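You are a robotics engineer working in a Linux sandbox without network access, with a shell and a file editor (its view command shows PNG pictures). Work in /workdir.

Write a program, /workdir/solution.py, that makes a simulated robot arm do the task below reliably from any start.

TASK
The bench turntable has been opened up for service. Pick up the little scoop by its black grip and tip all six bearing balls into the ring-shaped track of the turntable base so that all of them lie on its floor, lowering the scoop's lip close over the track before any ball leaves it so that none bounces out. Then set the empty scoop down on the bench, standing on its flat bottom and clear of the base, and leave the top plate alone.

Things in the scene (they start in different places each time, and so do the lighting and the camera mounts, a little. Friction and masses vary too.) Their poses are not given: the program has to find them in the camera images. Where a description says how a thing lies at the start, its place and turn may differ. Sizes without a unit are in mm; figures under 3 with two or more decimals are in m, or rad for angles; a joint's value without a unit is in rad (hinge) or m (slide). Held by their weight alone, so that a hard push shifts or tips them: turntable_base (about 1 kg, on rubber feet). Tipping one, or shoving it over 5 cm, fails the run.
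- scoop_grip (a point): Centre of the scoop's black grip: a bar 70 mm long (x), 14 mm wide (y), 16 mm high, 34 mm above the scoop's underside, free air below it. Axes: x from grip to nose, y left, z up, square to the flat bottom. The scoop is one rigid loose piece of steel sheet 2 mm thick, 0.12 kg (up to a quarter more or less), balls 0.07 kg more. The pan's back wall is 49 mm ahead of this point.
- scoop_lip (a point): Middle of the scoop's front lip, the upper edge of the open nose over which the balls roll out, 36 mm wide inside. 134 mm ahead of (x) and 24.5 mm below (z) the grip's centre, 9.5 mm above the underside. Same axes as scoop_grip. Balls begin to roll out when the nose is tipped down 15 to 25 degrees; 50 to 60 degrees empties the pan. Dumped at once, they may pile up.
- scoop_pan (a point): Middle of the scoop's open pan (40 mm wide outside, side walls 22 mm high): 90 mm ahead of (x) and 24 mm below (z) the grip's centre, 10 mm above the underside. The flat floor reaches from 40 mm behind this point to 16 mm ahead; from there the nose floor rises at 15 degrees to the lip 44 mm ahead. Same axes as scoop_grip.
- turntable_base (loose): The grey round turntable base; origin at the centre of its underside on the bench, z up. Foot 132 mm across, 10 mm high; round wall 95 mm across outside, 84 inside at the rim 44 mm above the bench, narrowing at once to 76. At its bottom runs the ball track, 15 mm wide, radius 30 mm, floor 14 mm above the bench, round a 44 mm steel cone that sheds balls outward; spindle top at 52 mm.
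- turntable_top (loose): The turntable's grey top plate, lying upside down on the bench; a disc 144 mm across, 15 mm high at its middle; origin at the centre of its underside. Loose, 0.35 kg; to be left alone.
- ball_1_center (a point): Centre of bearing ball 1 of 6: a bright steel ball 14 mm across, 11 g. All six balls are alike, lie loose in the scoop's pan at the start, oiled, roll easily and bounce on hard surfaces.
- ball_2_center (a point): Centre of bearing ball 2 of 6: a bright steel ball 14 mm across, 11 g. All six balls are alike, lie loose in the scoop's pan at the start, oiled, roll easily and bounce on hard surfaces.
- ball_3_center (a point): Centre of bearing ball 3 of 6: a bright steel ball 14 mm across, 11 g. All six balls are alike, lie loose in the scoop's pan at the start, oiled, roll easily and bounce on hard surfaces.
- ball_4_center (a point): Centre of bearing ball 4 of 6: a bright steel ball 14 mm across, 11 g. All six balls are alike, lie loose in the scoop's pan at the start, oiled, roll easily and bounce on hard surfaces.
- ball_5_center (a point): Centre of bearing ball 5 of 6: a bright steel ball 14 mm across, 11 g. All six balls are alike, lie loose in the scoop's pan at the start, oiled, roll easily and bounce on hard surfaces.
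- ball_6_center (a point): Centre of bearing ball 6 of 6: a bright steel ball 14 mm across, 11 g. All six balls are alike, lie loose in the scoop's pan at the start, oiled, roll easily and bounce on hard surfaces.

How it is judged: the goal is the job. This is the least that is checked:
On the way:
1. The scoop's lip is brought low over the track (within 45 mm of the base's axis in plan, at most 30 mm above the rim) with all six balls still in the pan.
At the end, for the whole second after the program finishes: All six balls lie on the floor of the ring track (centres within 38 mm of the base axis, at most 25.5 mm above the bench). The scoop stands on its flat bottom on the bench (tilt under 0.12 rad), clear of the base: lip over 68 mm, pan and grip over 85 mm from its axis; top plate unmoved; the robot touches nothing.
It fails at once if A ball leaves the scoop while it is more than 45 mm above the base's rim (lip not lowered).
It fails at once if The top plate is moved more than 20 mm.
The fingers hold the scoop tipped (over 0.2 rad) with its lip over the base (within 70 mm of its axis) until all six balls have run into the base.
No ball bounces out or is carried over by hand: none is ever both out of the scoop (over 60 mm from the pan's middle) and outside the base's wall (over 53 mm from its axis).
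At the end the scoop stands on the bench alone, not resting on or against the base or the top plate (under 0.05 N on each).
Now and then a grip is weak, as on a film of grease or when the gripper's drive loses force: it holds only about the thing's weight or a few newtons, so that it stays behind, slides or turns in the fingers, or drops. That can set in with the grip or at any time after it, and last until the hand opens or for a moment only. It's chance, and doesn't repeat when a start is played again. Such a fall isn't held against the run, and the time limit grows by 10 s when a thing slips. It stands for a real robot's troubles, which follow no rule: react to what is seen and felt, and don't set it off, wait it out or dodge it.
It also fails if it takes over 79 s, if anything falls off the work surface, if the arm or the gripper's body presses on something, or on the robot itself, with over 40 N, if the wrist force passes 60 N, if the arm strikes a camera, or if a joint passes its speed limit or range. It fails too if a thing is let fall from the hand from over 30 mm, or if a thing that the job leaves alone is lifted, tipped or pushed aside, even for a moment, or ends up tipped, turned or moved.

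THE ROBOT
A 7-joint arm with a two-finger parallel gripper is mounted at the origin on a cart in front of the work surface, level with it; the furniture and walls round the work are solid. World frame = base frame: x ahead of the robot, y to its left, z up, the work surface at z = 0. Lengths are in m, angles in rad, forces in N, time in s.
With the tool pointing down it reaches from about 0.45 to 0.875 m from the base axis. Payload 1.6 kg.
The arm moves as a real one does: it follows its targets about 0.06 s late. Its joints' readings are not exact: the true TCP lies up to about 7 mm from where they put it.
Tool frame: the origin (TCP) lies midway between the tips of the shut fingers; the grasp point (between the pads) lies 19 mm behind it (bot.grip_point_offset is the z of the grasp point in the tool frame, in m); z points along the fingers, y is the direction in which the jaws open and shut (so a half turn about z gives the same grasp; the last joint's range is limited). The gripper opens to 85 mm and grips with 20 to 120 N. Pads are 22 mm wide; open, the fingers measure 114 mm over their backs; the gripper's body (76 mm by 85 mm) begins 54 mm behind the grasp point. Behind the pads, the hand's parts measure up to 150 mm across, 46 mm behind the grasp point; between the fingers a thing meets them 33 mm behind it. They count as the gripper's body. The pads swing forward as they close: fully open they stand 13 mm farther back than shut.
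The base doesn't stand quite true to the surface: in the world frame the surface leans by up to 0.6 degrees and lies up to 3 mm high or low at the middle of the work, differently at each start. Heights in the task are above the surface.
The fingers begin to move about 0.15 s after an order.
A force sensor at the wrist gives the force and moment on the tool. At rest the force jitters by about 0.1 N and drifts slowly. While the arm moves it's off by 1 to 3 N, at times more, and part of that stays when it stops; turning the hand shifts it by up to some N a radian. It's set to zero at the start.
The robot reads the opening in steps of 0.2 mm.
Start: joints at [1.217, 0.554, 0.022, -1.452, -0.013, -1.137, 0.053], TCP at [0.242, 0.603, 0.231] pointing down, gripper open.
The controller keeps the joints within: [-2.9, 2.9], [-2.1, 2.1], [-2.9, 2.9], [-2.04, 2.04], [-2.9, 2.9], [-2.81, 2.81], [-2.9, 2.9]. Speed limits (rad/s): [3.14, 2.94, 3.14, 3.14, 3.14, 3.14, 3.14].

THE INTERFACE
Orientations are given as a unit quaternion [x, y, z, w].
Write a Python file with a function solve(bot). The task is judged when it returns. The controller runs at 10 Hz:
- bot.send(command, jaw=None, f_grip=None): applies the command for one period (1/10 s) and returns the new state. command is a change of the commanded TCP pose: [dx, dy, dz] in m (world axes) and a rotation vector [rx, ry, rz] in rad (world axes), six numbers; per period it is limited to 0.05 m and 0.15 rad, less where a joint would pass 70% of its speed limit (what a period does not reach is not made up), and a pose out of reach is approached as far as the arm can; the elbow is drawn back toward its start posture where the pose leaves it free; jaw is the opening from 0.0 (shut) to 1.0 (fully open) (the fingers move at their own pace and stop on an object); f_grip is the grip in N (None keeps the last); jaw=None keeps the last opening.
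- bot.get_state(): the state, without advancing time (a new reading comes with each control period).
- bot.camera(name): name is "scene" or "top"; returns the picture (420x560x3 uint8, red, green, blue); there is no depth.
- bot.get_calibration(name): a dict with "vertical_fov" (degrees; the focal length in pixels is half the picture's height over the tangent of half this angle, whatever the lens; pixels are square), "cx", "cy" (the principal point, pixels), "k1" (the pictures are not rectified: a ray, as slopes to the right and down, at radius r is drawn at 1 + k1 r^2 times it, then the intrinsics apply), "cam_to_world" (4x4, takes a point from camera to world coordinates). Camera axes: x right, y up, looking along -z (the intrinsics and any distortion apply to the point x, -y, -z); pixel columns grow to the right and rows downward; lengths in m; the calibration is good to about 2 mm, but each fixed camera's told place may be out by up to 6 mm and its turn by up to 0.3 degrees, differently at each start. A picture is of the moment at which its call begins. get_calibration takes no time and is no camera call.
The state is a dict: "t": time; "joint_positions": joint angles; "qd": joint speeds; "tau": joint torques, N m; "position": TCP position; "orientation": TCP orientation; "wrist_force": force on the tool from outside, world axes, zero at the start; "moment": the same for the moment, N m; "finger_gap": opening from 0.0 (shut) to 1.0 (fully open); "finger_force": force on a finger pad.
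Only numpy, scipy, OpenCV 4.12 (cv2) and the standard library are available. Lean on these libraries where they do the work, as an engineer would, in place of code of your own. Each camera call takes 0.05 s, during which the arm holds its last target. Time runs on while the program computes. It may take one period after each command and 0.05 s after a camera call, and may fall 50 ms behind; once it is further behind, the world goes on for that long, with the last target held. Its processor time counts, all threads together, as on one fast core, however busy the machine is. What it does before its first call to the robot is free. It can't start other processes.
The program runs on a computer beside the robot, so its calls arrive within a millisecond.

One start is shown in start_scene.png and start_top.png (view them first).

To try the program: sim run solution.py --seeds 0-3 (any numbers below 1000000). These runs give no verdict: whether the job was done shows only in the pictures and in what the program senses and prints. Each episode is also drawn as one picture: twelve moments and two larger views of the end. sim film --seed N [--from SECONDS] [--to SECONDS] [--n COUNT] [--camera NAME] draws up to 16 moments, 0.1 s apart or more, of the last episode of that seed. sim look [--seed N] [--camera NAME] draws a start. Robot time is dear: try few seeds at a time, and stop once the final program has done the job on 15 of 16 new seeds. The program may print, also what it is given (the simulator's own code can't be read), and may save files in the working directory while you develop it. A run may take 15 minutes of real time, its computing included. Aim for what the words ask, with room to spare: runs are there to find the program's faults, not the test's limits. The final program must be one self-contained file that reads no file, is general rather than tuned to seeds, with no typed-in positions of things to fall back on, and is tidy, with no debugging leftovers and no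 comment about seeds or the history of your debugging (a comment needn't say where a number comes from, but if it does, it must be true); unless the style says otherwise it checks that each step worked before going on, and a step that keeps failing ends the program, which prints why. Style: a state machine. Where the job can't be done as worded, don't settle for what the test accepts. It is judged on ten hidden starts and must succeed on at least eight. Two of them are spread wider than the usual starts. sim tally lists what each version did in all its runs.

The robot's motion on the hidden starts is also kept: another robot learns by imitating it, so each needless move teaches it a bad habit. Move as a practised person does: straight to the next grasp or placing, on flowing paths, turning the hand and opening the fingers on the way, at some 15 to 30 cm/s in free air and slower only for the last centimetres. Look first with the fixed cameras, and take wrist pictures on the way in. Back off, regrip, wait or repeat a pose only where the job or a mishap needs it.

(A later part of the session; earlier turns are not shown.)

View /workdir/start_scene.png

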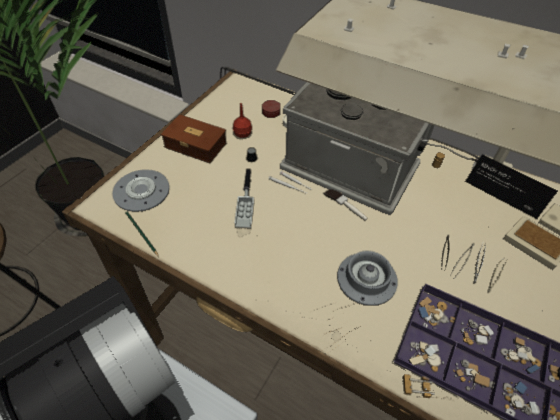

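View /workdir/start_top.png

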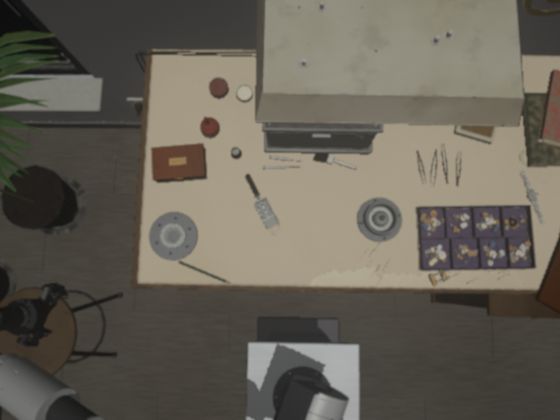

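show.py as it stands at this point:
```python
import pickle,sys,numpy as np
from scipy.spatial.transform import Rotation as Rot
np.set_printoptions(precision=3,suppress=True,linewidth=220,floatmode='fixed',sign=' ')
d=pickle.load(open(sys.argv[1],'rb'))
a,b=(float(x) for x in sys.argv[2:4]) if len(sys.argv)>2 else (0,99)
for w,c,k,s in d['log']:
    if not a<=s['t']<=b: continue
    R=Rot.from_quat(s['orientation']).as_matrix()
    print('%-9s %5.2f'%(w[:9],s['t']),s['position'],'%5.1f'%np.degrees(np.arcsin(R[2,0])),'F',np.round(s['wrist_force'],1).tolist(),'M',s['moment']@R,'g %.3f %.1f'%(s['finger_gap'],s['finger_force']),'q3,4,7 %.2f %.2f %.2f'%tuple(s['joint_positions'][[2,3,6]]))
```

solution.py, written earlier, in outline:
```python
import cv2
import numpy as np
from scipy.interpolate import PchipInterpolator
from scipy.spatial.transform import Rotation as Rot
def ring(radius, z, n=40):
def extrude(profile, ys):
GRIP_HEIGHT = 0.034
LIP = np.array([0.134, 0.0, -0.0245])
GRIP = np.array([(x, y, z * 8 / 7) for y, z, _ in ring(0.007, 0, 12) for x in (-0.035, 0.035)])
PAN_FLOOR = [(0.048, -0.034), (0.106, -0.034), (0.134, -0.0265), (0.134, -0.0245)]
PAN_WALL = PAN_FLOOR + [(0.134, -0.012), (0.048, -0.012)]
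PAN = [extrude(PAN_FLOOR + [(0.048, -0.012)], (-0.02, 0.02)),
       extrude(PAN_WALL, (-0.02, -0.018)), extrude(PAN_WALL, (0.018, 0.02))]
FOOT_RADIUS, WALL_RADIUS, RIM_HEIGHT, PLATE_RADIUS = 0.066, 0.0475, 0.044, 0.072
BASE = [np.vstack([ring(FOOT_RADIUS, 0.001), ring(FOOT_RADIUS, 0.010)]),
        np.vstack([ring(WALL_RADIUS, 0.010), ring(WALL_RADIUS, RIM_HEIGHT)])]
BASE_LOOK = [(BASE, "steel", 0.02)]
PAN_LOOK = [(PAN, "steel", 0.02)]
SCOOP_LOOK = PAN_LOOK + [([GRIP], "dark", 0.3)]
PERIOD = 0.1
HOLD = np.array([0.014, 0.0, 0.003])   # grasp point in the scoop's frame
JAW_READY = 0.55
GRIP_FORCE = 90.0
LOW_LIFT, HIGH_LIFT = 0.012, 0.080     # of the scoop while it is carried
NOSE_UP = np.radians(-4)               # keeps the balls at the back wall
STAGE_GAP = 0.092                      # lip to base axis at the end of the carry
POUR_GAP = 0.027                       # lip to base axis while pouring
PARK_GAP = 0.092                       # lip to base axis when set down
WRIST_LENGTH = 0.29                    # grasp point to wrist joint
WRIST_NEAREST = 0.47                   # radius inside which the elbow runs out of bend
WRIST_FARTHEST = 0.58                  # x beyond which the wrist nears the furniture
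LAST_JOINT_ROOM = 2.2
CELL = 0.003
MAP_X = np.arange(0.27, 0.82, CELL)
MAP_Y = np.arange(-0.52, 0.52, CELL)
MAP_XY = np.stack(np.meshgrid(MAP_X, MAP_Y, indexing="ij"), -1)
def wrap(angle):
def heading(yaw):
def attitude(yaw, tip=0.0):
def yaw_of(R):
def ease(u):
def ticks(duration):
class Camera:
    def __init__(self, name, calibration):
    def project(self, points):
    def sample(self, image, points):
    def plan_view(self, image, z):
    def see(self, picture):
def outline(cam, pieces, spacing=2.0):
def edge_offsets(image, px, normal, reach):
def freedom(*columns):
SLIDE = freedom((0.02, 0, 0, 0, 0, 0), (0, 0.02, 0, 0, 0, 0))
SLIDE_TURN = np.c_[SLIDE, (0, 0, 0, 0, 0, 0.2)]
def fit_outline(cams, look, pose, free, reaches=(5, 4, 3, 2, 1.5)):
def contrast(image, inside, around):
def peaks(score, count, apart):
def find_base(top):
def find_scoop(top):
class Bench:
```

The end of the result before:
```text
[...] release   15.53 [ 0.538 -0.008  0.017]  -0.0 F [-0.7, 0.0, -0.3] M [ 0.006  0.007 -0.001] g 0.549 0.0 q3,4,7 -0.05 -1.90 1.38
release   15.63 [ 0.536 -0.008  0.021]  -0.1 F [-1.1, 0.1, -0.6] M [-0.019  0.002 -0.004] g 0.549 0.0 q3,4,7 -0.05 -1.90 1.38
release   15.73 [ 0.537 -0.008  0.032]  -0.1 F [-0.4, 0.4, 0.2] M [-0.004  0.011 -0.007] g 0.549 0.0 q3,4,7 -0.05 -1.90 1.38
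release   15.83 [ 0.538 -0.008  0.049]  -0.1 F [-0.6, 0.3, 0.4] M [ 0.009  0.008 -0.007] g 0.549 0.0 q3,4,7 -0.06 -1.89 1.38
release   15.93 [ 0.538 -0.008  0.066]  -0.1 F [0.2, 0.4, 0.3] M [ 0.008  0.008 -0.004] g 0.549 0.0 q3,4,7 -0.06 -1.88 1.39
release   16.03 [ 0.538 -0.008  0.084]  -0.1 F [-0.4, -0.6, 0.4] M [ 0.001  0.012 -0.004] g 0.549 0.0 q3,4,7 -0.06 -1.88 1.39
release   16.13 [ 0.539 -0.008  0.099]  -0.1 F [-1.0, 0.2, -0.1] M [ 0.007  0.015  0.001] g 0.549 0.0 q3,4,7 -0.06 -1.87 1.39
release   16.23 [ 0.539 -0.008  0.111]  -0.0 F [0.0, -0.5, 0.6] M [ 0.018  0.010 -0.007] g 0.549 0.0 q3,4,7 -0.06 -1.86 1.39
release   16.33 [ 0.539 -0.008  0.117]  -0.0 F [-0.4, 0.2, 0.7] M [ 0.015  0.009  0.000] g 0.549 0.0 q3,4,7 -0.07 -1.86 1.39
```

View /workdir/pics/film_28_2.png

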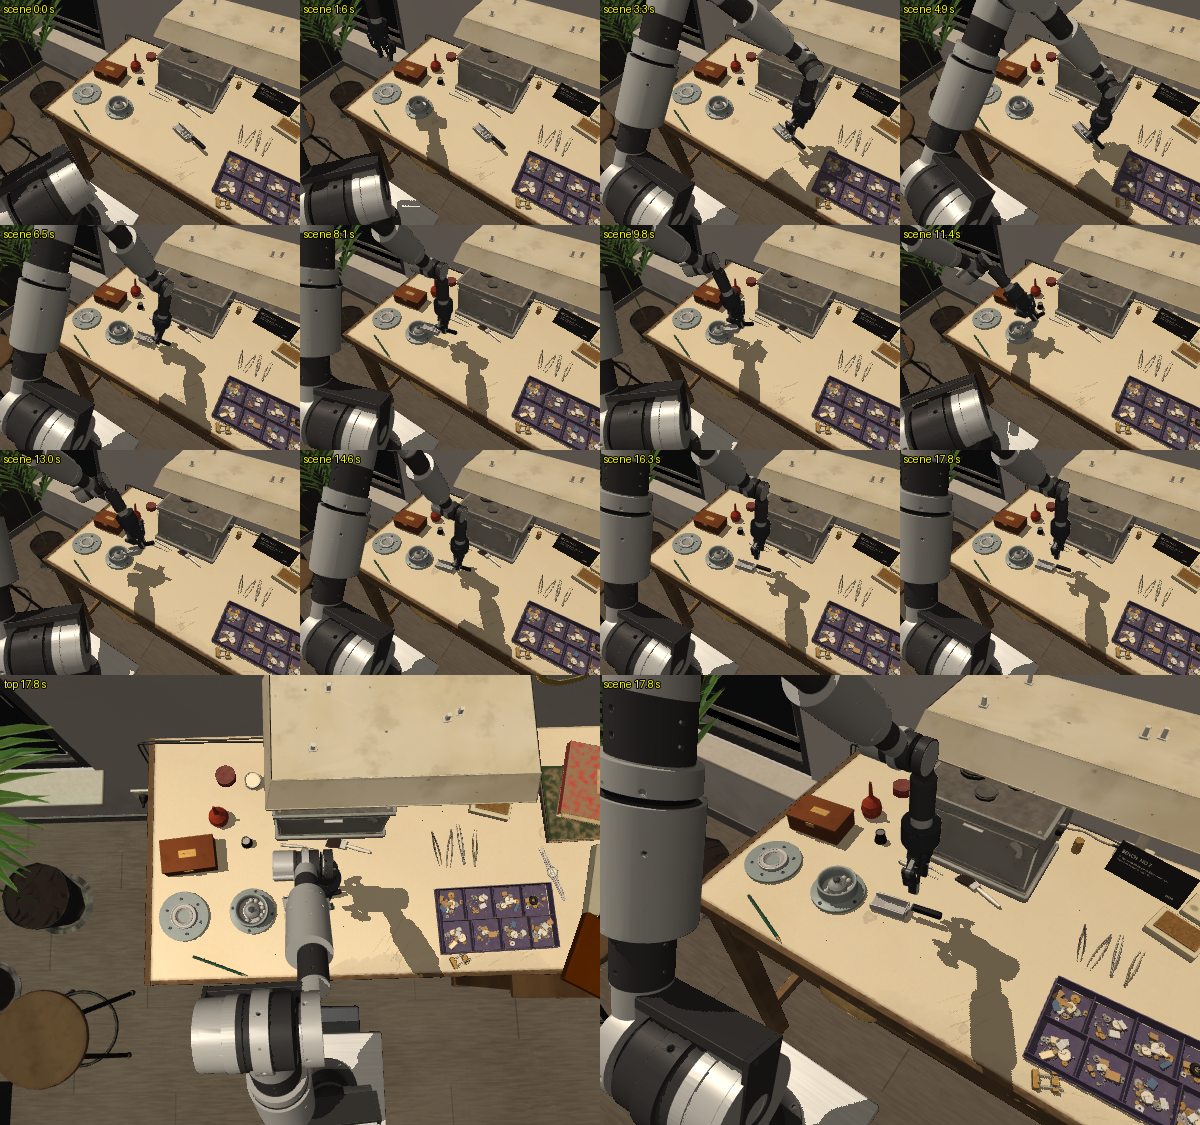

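```bash
cd /workdir; cat > crops.py <<'E'
import pickle,sys,numpy as np,cv2,re
import solution as S
def info(fn):
    d=pickle.load(open(fn,'rb')); cams={n:S.Camera(n,d['cal'][n]) for n in d['cal']}
    cams['top'].see(d['pics'][0][3]); b=S.find_base(cams['top'])[0][1]
    return d,cams,b
if __name__=='__main__':
  rows=[]
  for fn in sys.argv[2:]:
    d,cams,b=info(fn); row=[]
    for w,n,i,im in d['pics']:
        if w in sys.argv[1].split(','):
            p=d['log'][min(i,len(d['log']))-1][3]['position']; c=b*.62+np.r_[p[:2],0.03]*.38
            u=cams[n].project(c); k=4.5 if n=='top' else 3.2
            row.append(cv2.warpAffine(im[...,::-1],np.float32([[k,0,230-k*u[0]],[0,k,170-k*u[1]]]),(460,340),flags=cv2.INTER_CUBIC))
    rows.append(np.hstack(row))
  W=max(r.shape[1] for r in rows)
  cv2.imwrite('t.png',np.vstack([np.pad(r,((0,0),(0,W-r.shape[1]),(0,0))) for r in rows]))
E
python3 crops.py aim,end data/r*.pkl; sim film --seed 2 --from 8.6 --to 10.1 --n 16
```

View /workdir/t.png

```text
picture: /workdir/pics/part_0_2.png
```

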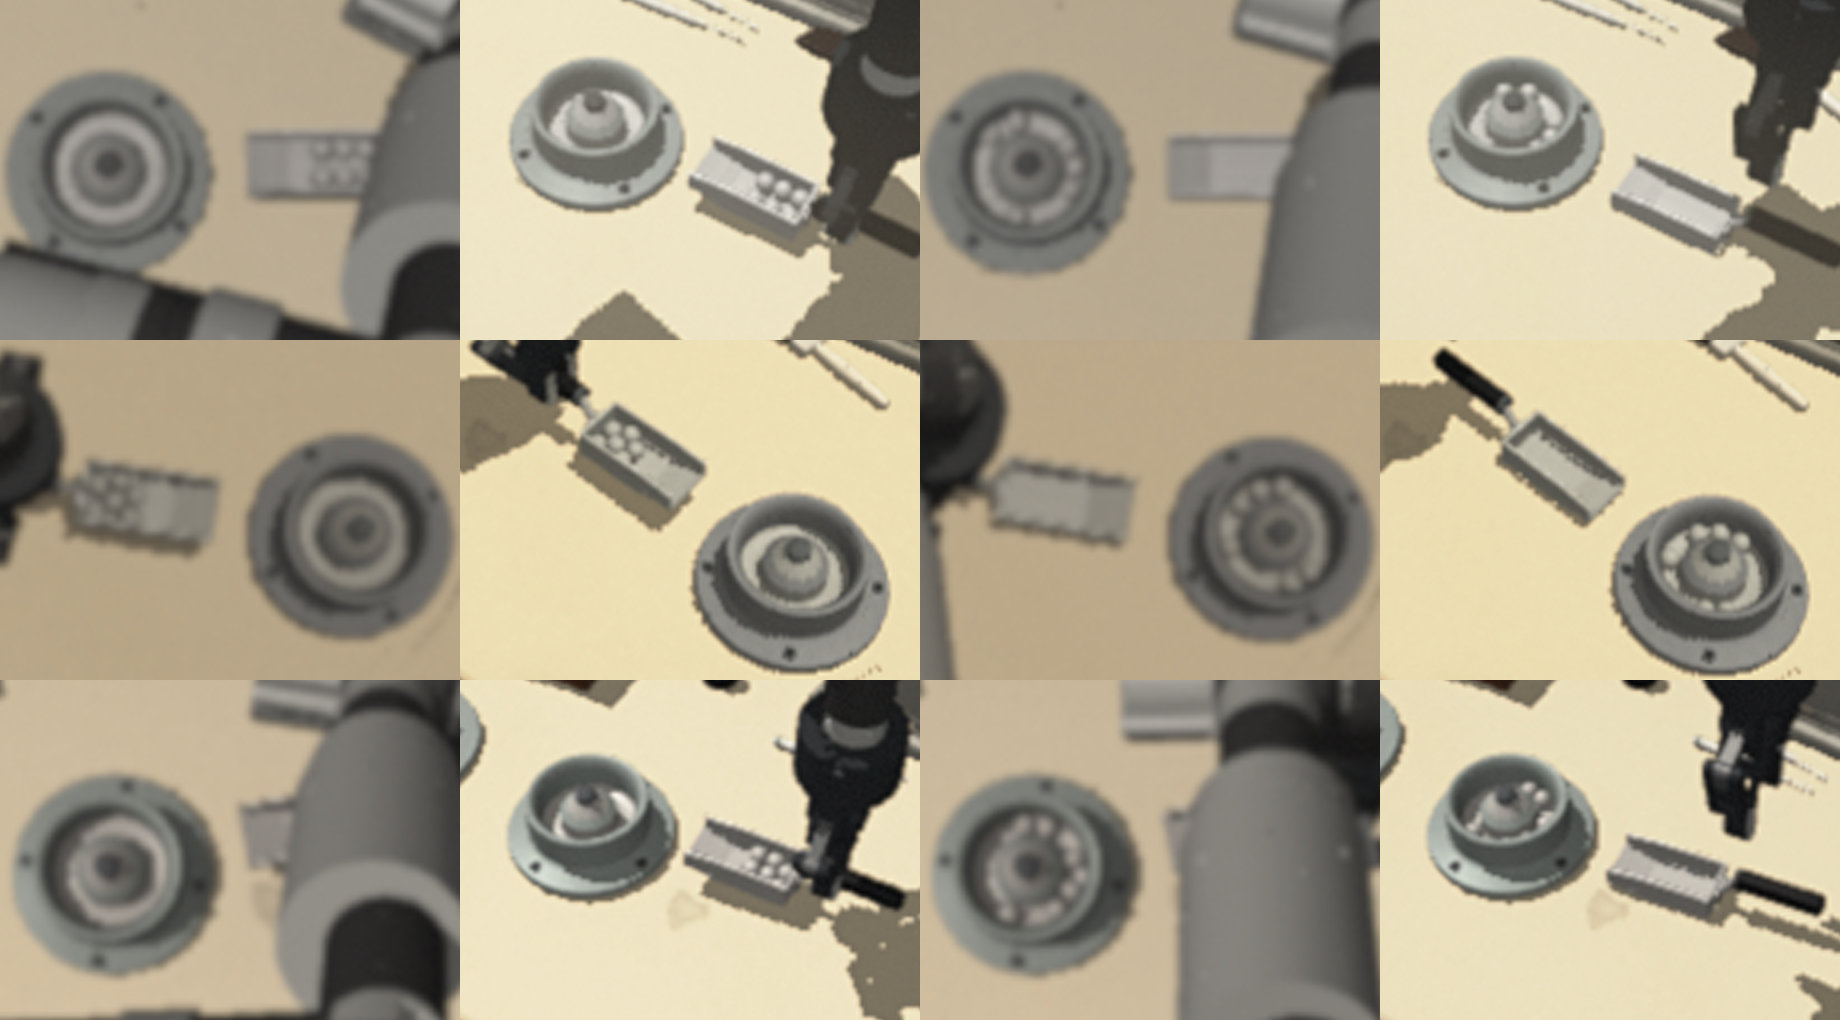

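```bash
cd /workdir; for f in data/r21653362.pkl data/r21653641.pkl; do python3 show.py $f | grep -E '^(grasp)' ; python3 show.py $f | grep -B9 -m1 '^release'; done
cat > an.py <<'E'
import pickle,sys,numpy as np,solution as S
from scipy.spatial.transform import Rotation as Rot
np.set_printoptions(precision=3,suppress=True,linewidth=220)
for fn in sys.argv[1:]:
    d=pickle.load(open(fn,'rb'))
    L=d['log']; R=Rot.from_quat([s['orientation'] for *_,s in L]).as_matrix(); M=np.einsum('ni,nij->nj',[s['moment'] for *_,s in L],R)
    W=np.array([l[0] for l in L]); tilt=R[:,2,0]; sg=np.sign(tilt[np.abs(tilt).argmax()]); tilt*=sg; m=M[:,1]*sg
    P=np.array([s['position'] for *_,s in L]); A=np.zeros_like(P); A[1:-1]=np.diff(P,2,axis=0)/.01
    k=np.where((W=='transport')|(W=='pour')|(W=='park'))[0]
    print(fn); print(np.round((m+0.99*tilt)[k]*1000).astype(int)); print(np.round(np.degrees(np.arcsin(tilt[k]))).astype(int))
E
python3 an.py data/r*.pkl
```

View /workdir/pics/part_0_2.png

```text
grasp      4.19 [ 0.531 -0.204  0.018]   0.0 F [-0.1, -2.5, -0.2] M [ 0.002  0.087  0.026] g 0.549 0.0 q3,4,7 -0.27 -1.76 0.97
grasp      4.29 [ 0.531 -0.204  0.018]   0.0 F [-0.1, -2.3, -0.3] M [ 0.005  0.095  0.029] g 0.481 0.0 q3,4,7 -0.27 -1.76 0.98
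grasp      4.39 [ 0.531 -0.204  0.019]   0.0 F [-0.1, -2.4, -0.3] M [-0.011  0.084  0.020] g 0.306 0.0 q3,4,7 -0.26 -1.76 0.99
grasp      4.49 [ 0.531 -0.204  0.019]   0.0 F [-0.3, -1.8, 4.0] M [ 0.015 -0.185  0.016] g 0.146 90.1 q3,4,7 -0.25 -1.76 0.99
grasp      4.59 [ 0.531 -0.204  0.019]   0.0 F [0.0, -2.3, 1.4] M [ 0.026  0.035  0.019] g 0.146 87.6 q3,4,7 -0.25 -1.76 1.00
park      13.59 [ 0.527 -0.146  0.044]   0.7 F [0.2, -2.6, -1.6] M [ 0.012  0.134  0.028] g 0.143 90.1 q3,4,7 -0.09 -1.87 1.28
park      13.69 [ 0.527 -0.147  0.035]   0.3 F [0.2, -2.2, -1.1] M [ 0.006  0.143  0.015] g 0.143 90.1 q3,4,7 -0.08 -1.87 1.27
park      13.79 [ 0.527 -0.147  0.029]   0.1 F [-0.5, -3.0, -1.1] M [-0.006  0.142  0.025] g 0.143 90.1 q3,4,7 -0.08 -1.87 1.26
park      13.89 [ 0.527 -0.148  0.026]   0.0 F [-0.1, -2.3, -1.3] M [-0.008  0.128  0.013] g 0.143 90.1 q3,4,7 -0.08 -1.87 1.26
park      13.99 [ 0.527 -0.147  0.024]   0.1 F [-0.4, -2.5, -0.0] M [-0.007  0.111  0.017] g 0.143 90.1 q3,4,7 -0.08 -1.87 1.26
park      14.09 [ 0.527 -0.148  0.022]   0.1 F [-1.2, -3.6, 7.1] M [-0.104 -0.277 -0.043] g 0.143 91.3 q3,4,7 -0.08 -1.87 1.26
park      14.19 [ 0.527 -0.148  0.021]   0.1 F [-1.9, -4.4, 13.1] M [-0.250 -0.673 -0.115] g 0.143 92.2 q3,4,7 -0.08 -1.87 1.26
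park      14.29 [ 0.527 -0.149  0.020]   0.1 F [-1.1, -4.0, 10.3] M [-0.219 -0.483 -0.110] g 0.143 92.0 q3,4,7 -0.08 -1.87 1.26
park      14.39 [ 0.528 -0.149  0.019]   0.1 F [-1.8, -5.0, 15.3] M [-0.215 -0.611 -0.095] g 0.143 92.6 q3,4,7 -0.08 -1.87 1.26
release   14.49 [ 0.528 -0.149  0.019]   0.1 F [-1.9, -4.2, 17.4] M [-0.229 -0.766 -0.099] g 0.146 92.9 q3,4,7 -0.08 -1.87 1.26
grasp      2.81 [ 0.514  0.302  0.019]   0.0 F [0.3, 0.7, 0.1] M [-0.000 -0.001  0.007] g 0.549 0.0 q3,4,7 0.03 -1.77 -1.29
grasp      2.91 [ 0.514  0.301  0.019]   0.0 F [0.2, 0.6, -0.2] M [ 0.002 -0.006  0.011] g 0.481 0.0 q3,4,7 0.03 -1.77 -1.30
grasp      3.01 [ 0.514  0.301  0.019]   0.0 F [0.1, 0.7, -0.1] M [-0.000 -0.005  0.006] g 0.306 0.0 q3,4,7 0.03 -1.77 -1.30
grasp      3.11 [ 0.515  0.302  0.019]   0.0 F [-0.3, 0.8, 3.1] M [ 0.096 -0.128  0.012] g 0.143 89.2 q3,4,7 0.03 -1.76 -1.30
grasp      3.21 [ 0.515  0.302  0.019]   0.0 F [-0.7, 0.5, 3.2] M [ 0.271 -0.098  0.055] g 0.143 87.5 q3,4,7 0.03 -1.76 -1.30
park      13.11 [ 0.533  0.052  0.043]   0.7 F [0.1, 0.9, -0.6] M [ 0.009  0.039 -0.001] g 0.141 102.6 q3,4,7 -0.09 -1.89 -1.34
park      13.21 [ 0.533  0.053  0.034]   0.3 F [0.3, 0.4, -0.4] M [-0.012  0.051  0.000] g 0.141 102.6 q3,4,7 -0.10 -1.89 -1.33
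park      13.31 [ 0.533  0.054  0.028]   0.1 F [0.5, 0.6, -1.2] M [ 0.011  0.058  0.004] g 0.141 102.6 q3,4,7 -0.10 -1.89 -1.33
park      13.41 [ 0.534  0.054  0.025]   0.0 F [-0.1, 0.0, 0.2] M [ 0.037 -0.053  0.022] g 0.141 102.6 q3,4,7 -0.10 -1.89 -1.33
park      13.51 [ 0.535  0.054  0.024]   0.0 F [-0.3, 1.8, 5.6] M [ 0.186 -0.282  0.076] g 0.141 103.5 q3,4,7 -0.10 -1.89 -1.33
park      13.61 [ 0.535  0.053  0.022]   0.0 F [-0.1, 2.6, 10.3] M [ 0.270 -0.535  0.109] g 0.141 104.2 q3,4,7 -0.10 -1.89 -1.33
park      13.71 [ 0.535  0.053  0.021]   0.0 F [-0.5, 3.8, 14.9] M [ 0.379 -0.788  0.138] g 0.141 104.9 q3,4,7 -0.10 -1.89 -1.33
park      13.81 [ 0.536  0.054  0.020]   0.0 F [0.9, 3.3, 14.5] M [ 0.218 -0.785  0.042] g 0.141 104.8 q3,4,7 -0.10 -1.89 -1.33
park      13.91 [ 0.536  0.054  0.019]   0.0 F [-2.6, 5.0, 26.8] M [ 0.764 -0.414  0.192] g 0.141 106.7 q3,4,7 -0.10 -1.89 -1.33
release   14.01 [ 0.536  0.054  0.019]   0.0 F [-3.1, 5.1, 27.0] M [ 0.869 -0.429  0.205] g 0.141 106.8 q3,4,7 -0.10 -1.89 -1.33
data/r21653362.pkl
[ 195  155  164  200  254  231  204  186  175  183  173  150  152  233  155  179  196  187  228  195  173  162  138  138  151  205  195  181  180  192  190  166  161  226  209  166  131  162  178  173  162  171  170
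  177  176  169  167  171  178  178  183  183  171  181  180  184  190  187  189  188  187  178  182  177  180  151  183  179  173  188  156  113  146  170  187  191  202  172  151  161  170  168  168  178  188  148
  127  147  148  143  128  112 -276 -672 -481 -609]
[  0  -1  -2  -3  -4  -4  -4  -4  -4  -4  -4  -4  -4  -4  -5  -7  -9 -10 -10 -10  -9  -7  -6  -5  -3  -2   0   2   4   6   8  10  11  12  14  14  15  16  17  17  18  19  19  20  20  21  21  22  22  23  24  25  25  26
  27  29  31  33  36  39  42  45  48  50  52  54  55  55  55  55  55  53  49  44  38  32  27  23  20  16  12   9   6   4   3   2   1   1   0   0   0   0   0   0   0   0]
data/r21653641.pkl
[  60   91   84  112  145  128  130  117  105  109  102  104   98   93   81   82   76   81   66   61   73   58  124   85   99  101  108  159  107  108   87   69   47   77  102  106   92  110  107  104   99   99   77
   78   28   29   11   -3    0  -44  -90 -151 -165 -187 -208 -242 -270 -304 -318 -311 -140  157  185  220  225  180  139  118  115  124  110  113  117  114  100   98  140  125  132  110   40   71   93  105  129  135
   84   69   75   85   93   93   83   78   50   48   51   56   59  -52 -281 -534 -788 -785 -414]
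[  0  -1  -2  -3  -4  -4  -4  -4  -4  -4  -4  -4  -4  -4  -4  -4  -4  -4  -4  -4  -4  -4  -4  -5  -7  -9 -10 -10 -10  -9  -7  -6  -5  -3  -2   0   2   4   6   8  10  11  13  14  14  15  16  17  17  18  19  19  20  20
  21  21  22  22  23  24  25  26  26  27  29  31  33  36  39  42  45  48  50  52  54  55  55  55  55  55  53  49  43  38  32  27  23  20  16  12   9   6   4   3   2   1   1   0   0   0   0   0   0   0   0]
data/r21653928.pkl
[  96   91   93  126  147  140  133  125  119  109  100   95   99   82   85   75   78   64   66  143   84  101  124  122  175  123  119   92   76   69   62  107  108   95  106   94  102  102   91   86  105   85   96
   99   77   72   74   43   70   69   62   67   75   74   76   68   69   78   70   73   69   81   81   89   78   83   72   69   70   66   45   64   62   58   63   80   44    3   28   55   69   88   98   72   46   60
   63   83   86   97   94   65   57   61   67   68 -353 -646 -637 -575 -693 -969]
[  0  -1  -2  -3  -4  -4  -4  -4  -4  -4  -4  -4  -4  -4  -4  -4  -4  -4  -4  -4  -5  -7  -9 -10 -10 -10  -9  -7  -6  -5  -3  -2   0   2   4   6   8  10  11  12  13  14  15  16  17  17  18  18  19  20  20  21  21  22
  22  23  24  25  25  26  27  29  30  33  36  39  42  45  48  50  52  54  55  55  55  55  55  53  49  43  38  32  27  23  19  16  12   8   6   4   3   2   1   1   0   0   0   0   0   0   0   0]
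```

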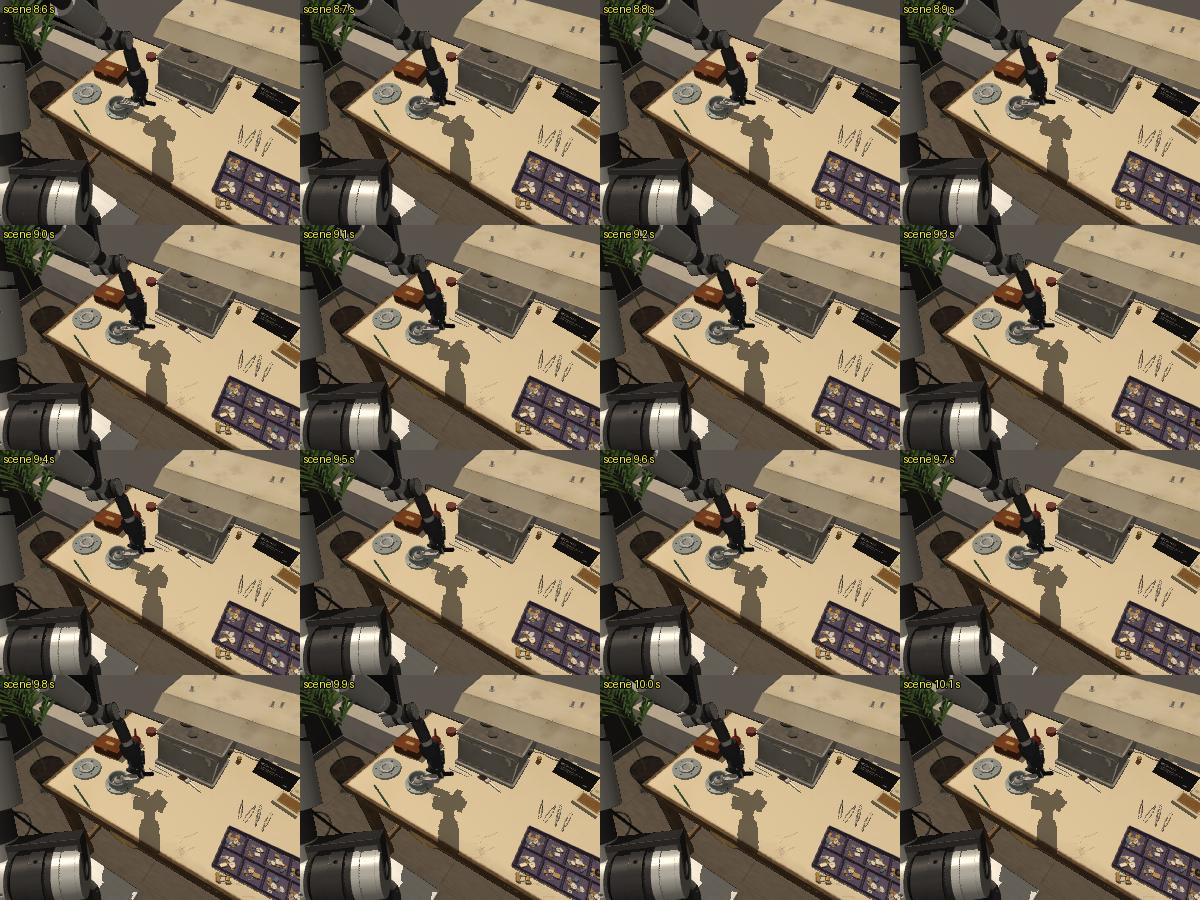

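```bash
cd /workdir; python3 show.py data/r21653641.pkl 6.9 10.6; python3 show.py data/r21653362.pkl 7.5 9.0; cat > an2.py <<'E'
import sys,numpy as np,solution as S,crops
from scipy.spatial.transform import Rotation as Rot
np.set_printoptions(precision=1,suppress=True,linewidth=220)
for fn in sys.argv[1:]:
    d,cams,b=crops.info(fn); cs=[cams['top'],cams['scene']]
    cs[1].see(d['pics'][1][3]); o=S.fit_outline(cs[1:],S.BASE_LOOK,(np.eye(3),b),S.SLIDE,(9,7,5,3,2,1.5))[0][1]
    m=(b+o)/2; cs[0].place=cs[0].place+m-b; cs[1].place=cs[1].place+m-o
    sc=S.find_scoop(cs[0])[0]
    def fit(g,look):
        R=g[0]; free=np.c_[S.SLIDE_TURN,(0,0,.01,0,0,0),np.r_[0,0,0,R[:,1]*.1],np.r_[0,0,0,R[:,0]*.05]]
        (R,p),q=S.fit_outline(cs,look,g,free,(6,4,3,2,1.5,1.5,1.5))
        print('  ypr',Rot.from_matrix(R).as_euler('ZYX',degrees=True),'grip',p*1e3,'lip',(p+R@S.LIP-m)*1e3,round(q,2),'| guess',Rot.from_matrix(g[0]).as_euler('ZYX',degrees=True),g[1]*1e3,(g[1]+g[0]@S.LIP-m)*1e3)
    print(fn); fit(sc,S.SCOOP_LOOK); fit(sc,S.PAN_LOOK)
    for w,n,i,im in d['pics']:
        if w=='aim':
            cams[n].see(im); s=d['log'][i-1][3]
    Rt=Rot.from_quat(s['orientation']).as_matrix(); R=Rt@np.diag([1,-1,-1])
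    if R[:,0]@(m-s['position'])<0: R=R@np.diag([-1,-1,1])
    fit((R,s['position']-Rt[:,2]*.0187-R@S.HOLD),S.PAN_LOOK)
E
python3 an2.py data/r*.pkl
```

```text
pour       6.91 [ 0.521 -0.010  0.072]  -1.7 F [-0.2, 0.4, -1.9] M [ 0.007  0.132  0.000] g 0.143 87.5 q3,4,7 -0.15 -1.91 -1.41
pour       7.01 [ 0.521 -0.010  0.075]   0.1 F [-0.0, 0.1, -1.8] M [ 0.020  0.104  0.009] g 0.143 87.5 q3,4,7 -0.12 -1.91 -1.44
pour       7.11 [ 0.521 -0.010  0.078]   2.1 F [-0.1, 0.9, -1.4] M [-0.002  0.057 -0.001] g 0.143 87.5 q3,4,7 -0.09 -1.91 -1.49
pour       7.21 [ 0.521 -0.011  0.082]   4.1 F [-0.1, 0.1, -1.9] M [-0.000  0.039  0.009] g 0.143 87.5 q3,4,7 -0.07 -1.92 -1.53
pour       7.31 [ 0.521 -0.012  0.085]   6.2 F [-0.2, -0.0, -1.4] M [-0.012  0.000 -0.004] g 0.143 87.5 q3,4,7 -0.04 -1.92 -1.57
pour       7.41 [ 0.521 -0.013  0.088]   8.1 F [-0.0, -0.3, -1.5] M [ 0.006 -0.036  0.001] g 0.143 87.5 q3,4,7 -0.01 -1.92 -1.62
pour       7.51 [ 0.521 -0.014  0.090]   9.9 F [-0.1, -0.3, -1.4] M [-0.000 -0.071  0.001] g 0.143 87.5 q3,4,7 0.01 -1.93 -1.66
pour       7.61 [ 0.521 -0.015  0.092]  11.3 F [0.1, 0.0, -2.0] M [ 0.009 -0.095  0.022] g 0.143 87.5 q3,4,7 0.03 -1.93 -1.69
pour       7.71 [ 0.521 -0.015  0.094]  12.5 F [0.5, -0.2, -1.3] M [-0.019 -0.137 -0.001] g 0.143 90.6 q3,4,7 0.04 -1.93 -1.72
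pour       7.81 [ 0.520 -0.016  0.096]  13.5 F [0.1, 0.2, -1.1] M [ 0.003 -0.153  0.008] g 0.141 94.4 q3,4,7 0.05 -1.93 -1.74
pour       7.91 [ 0.520 -0.016  0.098]  14.4 F [0.0, -0.2, -0.9] M [ 0.001 -0.219 -0.001] g 0.141 97.5 q3,4,7 0.06 -1.93 -1.76
pour       8.01 [ 0.520 -0.016  0.099]  15.3 F [-0.0, 0.1, -0.7] M [ 0.000 -0.232 -0.002] g 0.141 98.8 q3,4,7 0.07 -1.93 -1.78
pour       8.11 [ 0.520 -0.017  0.100]  16.0 F [0.3, -0.1, -0.7] M [-0.003 -0.263 -0.000] g 0.141 102.1 q3,4,7 0.08 -1.93 -1.79
pour       8.21 [ 0.519 -0.017  0.101]  16.7 F [0.1, 0.2, -1.0] M [-0.004 -0.288 -0.013] g 0.141 102.8 q3,4,7 0.09 -1.93 -1.81
pour       8.31 [ 0.519 -0.018  0.102]  17.4 F [-0.1, -0.0, -0.5] M [-0.020 -0.296 -0.008] g 0.141 102.5 q3,4,7 0.09 -1.93 -1.82
pour       8.41 [ 0.519 -0.018  0.103]  18.0 F [0.5, -0.3, -0.4] M [-0.060 -0.349 -0.034] g 0.141 102.7 q3,4,7 0.10 -1.93 -1.84
pour       8.51 [ 0.519 -0.019  0.104]  18.5 F [0.4, -0.6, -0.2] M [-0.077 -0.404 -0.063] g 0.141 102.7 q3,4,7 0.10 -1.93 -1.85
pour       8.61 [ 0.519 -0.019  0.105]  19.1 F [0.1, -0.4, -0.3] M [-0.011 -0.475 -0.027] g 0.141 102.8 q3,4,7 0.11 -1.93 -1.86
pour       8.71 [ 0.519 -0.020  0.106]  19.6 F [-0.1, -0.9, -0.1] M [ 0.018 -0.497 -0.004] g 0.141 102.9 q3,4,7 0.11 -1.93 -1.87
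pour       8.81 [ 0.519 -0.020  0.107]  20.1 F [0.0, -0.7, 0.1] M [ 0.034 -0.527  0.009] g 0.141 102.9 q3,4,7 0.12 -1.93 -1.88
pour       8.91 [ 0.519 -0.020  0.108]  20.7 F [-0.6, -1.0, -0.1] M [ 0.047 -0.558  0.012] g 0.141 102.9 q3,4,7 0.12 -1.93 -1.90
pour       9.01 [ 0.519 -0.021  0.109]  21.2 F [-0.4, -1.0, -0.1] M [ 0.047 -0.600  0.016] g 0.141 102.9 q3,4,7 0.13 -1.92 -1.91
pour       9.11 [ 0.519 -0.022  0.110]  21.8 F [-0.3, -1.5, 0.3] M [ 0.047 -0.638  0.013] g 0.141 102.9 q3,4,7 0.13 -1.92 -1.92
pour       9.21 [ 0.519 -0.022  0.111]  22.4 F [-0.3, -1.3, 0.8] M [ 0.046 -0.682  0.012] g 0.141 102.9 q3,4,7 0.14 -1.92 -1.93
pour       9.31 [ 0.519 -0.023  0.112]  23.1 F [-0.3, -1.1, 0.3] M [ 0.042 -0.706  0.014] g 0.141 102.9 q3,4,7 0.14 -1.92 -1.95
pour       9.41 [ 0.519 -0.023  0.114]  23.8 F [-0.4, -1.1, 0.2] M [ 0.035 -0.710  0.020] g 0.141 102.9 q3,4,7 0.15 -1.92 -1.96
pour       9.51 [ 0.518 -0.024  0.116]  24.6 F [-0.1, -0.7, 0.6] M [-0.005 -0.552  0.013] g 0.141 102.8 q3,4,7 0.15 -1.92 -1.98
pour       9.61 [ 0.518 -0.024  0.117]  25.5 F [-0.0, 0.7, 0.1] M [ 0.025 -0.270  0.005] g 0.141 102.8 q3,4,7 0.16 -1.92 -2.00
pour       9.71 [ 0.518 -0.025  0.119]  26.4 F [0.4, 0.8, 0.8] M [ 0.009 -0.256 -0.003] g 0.141 102.7 q3,4,7 0.16 -1.92 -2.01
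pour       9.81 [ 0.518 -0.027  0.120]  27.5 F [0.3, 0.3, 1.6] M [ 0.015 -0.237  0.005] g 0.141 102.8 q3,4,7 0.17 -1.91 -2.03
pour       9.91 [ 0.517 -0.028  0.122]  28.8 F [0.0, 0.6, 0.6] M [ 0.007 -0.251  0.002] g 0.141 102.8 q3,4,7 0.18 -1.91 -2.06
pour      10.01 [ 0.517 -0.030  0.125]  30.6 F [0.3, 0.6, -0.2] M [ 0.022 -0.324  0.004] g 0.141 102.7 q3,4,7 0.19 -1.91 -2.09
pour      10.11 [ 0.516 -0.033  0.129]  32.9 F [0.1, 0.3, -0.5] M [ 0.011 -0.399 -0.005] g 0.141 102.6 q3,4,7 0.20 -1.90 -2.13
pour      10.21 [ 0.516 -0.037  0.133]  35.6 F [0.3, -0.2, -0.8] M [ 0.007 -0.458  0.002] g 0.141 102.6 q3,4,7 0.21 -1.90 -2.17
pour      10.31 [ 0.515 -0.041  0.138]  38.5 F [0.9, -0.4, -1.3] M [ 0.013 -0.502 -0.008] g 0.141 102.6 q3,4,7 0.23 -1.89 -2.21
pour      10.41 [ 0.514 -0.046  0.142]  41.6 F [0.2, -0.3, -1.5] M [ 0.006 -0.534  0.000] g 0.141 102.6 q3,4,7 0.24 -1.88 -2.25
pour      10.51 [ 0.513 -0.050  0.147]  44.7 F [0.7, -0.6, -1.7] M [ 0.005 -0.586  0.003] g 0.141 102.6 q3,4,7 0.25 -1.87 -2.29
pour       7.59 [ 0.526 -0.082  0.080]   2.0 F [0.0, -2.5, -2.0] M [-0.011  0.146  0.019] g 0.146 87.7 q3,4,7 -0.23 -1.86 1.34
pour       7.69 [ 0.526 -0.081  0.083]   4.1 F [-0.1, -2.3, -1.5] M [ 0.002  0.109  0.018] g 0.146 87.7 q3,4,7 -0.26 -1.86 1.38
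pour       7.79 [ 0.526 -0.080  0.086]   6.1 F [0.0, -2.2, -1.6] M [-0.004  0.087  0.036] g 0.146 87.7 q3,4,7 -0.29 -1.87 1.42
pour       7.89 [ 0.526 -0.079  0.089]   8.1 F [0.3, -2.2, -1.5] M [-0.007  0.052  0.017] g 0.146 87.7 q3,4,7 -0.32 -1.87 1.46
pour       7.99 [ 0.526 -0.078  0.092]   9.8 F [-0.5, -2.7, -1.7] M [ 0.002 -0.003  0.022] g 0.146 87.7 q3,4,7 -0.34 -1.87 1.49
pour       8.09 [ 0.526 -0.077  0.094]  11.3 F [-0.0, -2.0, -1.3] M [-0.010 -0.033  0.020] g 0.146 87.7 q3,4,7 -0.36 -1.87 1.52
pour       8.19 [ 0.526 -0.077  0.095]  12.5 F [0.1, -2.3, -1.4] M [ 0.023  0.012  0.028] g 0.146 89.5 q3,4,7 -0.38 -1.87 1.55
pour       8.29 [ 0.526 -0.077  0.097]  13.5 F [0.2, -2.6, -1.3] M [-0.005 -0.022  0.020] g 0.146 89.8 q3,4,7 -0.40 -1.87 1.57
pour       8.39 [ 0.525 -0.077  0.098]  14.4 F [-0.2, -2.6, -0.8] M [-0.001 -0.080  0.033] g 0.146 90.1 q3,4,7 -0.41 -1.87 1.58
pour       8.49 [ 0.525 -0.076  0.100]  15.3 F [-0.0, -2.4, -0.6] M [-0.011 -0.130  0.025] g 0.146 89.5 q3,4,7 -0.42 -1.87 1.60
pour       8.59 [ 0.525 -0.076  0.101]  16.0 F [0.0, -2.5, -1.1] M [ 0.001 -0.111  0.025] g 0.146 90.1 q3,4,7 -0.43 -1.86 1.61
pour       8.69 [ 0.526 -0.075  0.102]  16.7 F [-0.1, -2.6, -0.8] M [-0.008 -0.107  0.026] g 0.143 90.2 q3,4,7 -0.44 -1.86 1.63
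pour       8.79 [ 0.526 -0.075  0.103]  17.4 F [0.3, -2.5, -0.9] M [-0.006 -0.122  0.022] g 0.143 90.3 q3,4,7 -0.45 -1.86 1.64
pour       8.89 [ 0.526 -0.074  0.104]  18.0 F [-0.2, -2.6, -0.8] M [-0.011 -0.143  0.022] g 0.143 90.2 q3,4,7 -0.46 -1.86 1.65
pour       8.99 [ 0.526 -0.074  0.105]  18.5 F [-0.2, -2.8, -0.4] M [-0.008 -0.144  0.024] g 0.143 90.2 q3,4,7 -0.46 -1.86 1.66
data/r21653362.pkl
  ypr [91.8 -0.1 -2.5] grip [ 533.1 -218.9   29.9] lip [   5.  -148.3    5.5] 0.98 | guess [91.  0.  0.] [ 532.5 -218.2   34. ] [   5.2 -147.6    9.5]
  ypr [92.4  3.6 -0.5] grip [ 532.6 -217.2   55.5] lip [   2.4 -148.5   22.5] 0.72 | guess [91.  0.  0.] [ 532.5 -218.2   34. ] [   5.2 -147.6    9.5]
  ypr [91.6 -1.8 -0.3] grip [ 529.2 -162.4   66.4] lip [  0.5 -91.2  46. ] 0.66 | guess [90.8 -4.   0. ] [ 528.3 -160.6   46.5] [  1.3 -88.7  31.3]
data/r21653641.pkl
  ypr [-71.    1.8   3. ] grip [509.6 314.4  35. ] lip [ 66.1 343.5   6.4] 0.99 | guess [-70.5   0.    0. ] [509.8 314.8  34. ] [ 66.4 343.    9.5]
  ypr [-72.1   1.3   1. ] grip [512.1 315.7  34. ] lip [ 65.4 343.4   6.4] 0.99 | guess [-70.5   0.    0. ] [509.8 314.8  34. ] [ 66.4 343.    9.5]
  ypr [-100.1   -3.1    0.2] grip [526.2  67.2  45.3] lip [14.4 88.7 28. ] 0.98 | guess [-101.1   -3.9    0. ] [531.8  67.3  46.8] [17.6 89.  31.6]
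data/r21653928.pkl
  ypr [71.  -0.  -2.3] grip [ 510.3 -208.3   28.5] lip [  52.  -281.7    4. ] 0.95 | guess [70.7  0.   0. ] [ 509.7 -209.3   34. ] [  51.2 -282.7    9.5]
  ypr [71.3  0.2 -1.6] grip [ 511.  -208.5   29. ] lip [  51.8 -281.7    4. ] 0.94 | guess [70.7  0.   0. ] [ 509.7 -209.3   34. ] [  51.2 -282.7    9.5]
  ypr [97.7 -2.6 -0.4] grip [540.4 -21.3  43.5] lip [ 19.6 -87.3  25. ] 0.67 | guess [100.  -4.   0.] [541.7 -21.5  45.9] [ 15.5 -88.   30.8]
```

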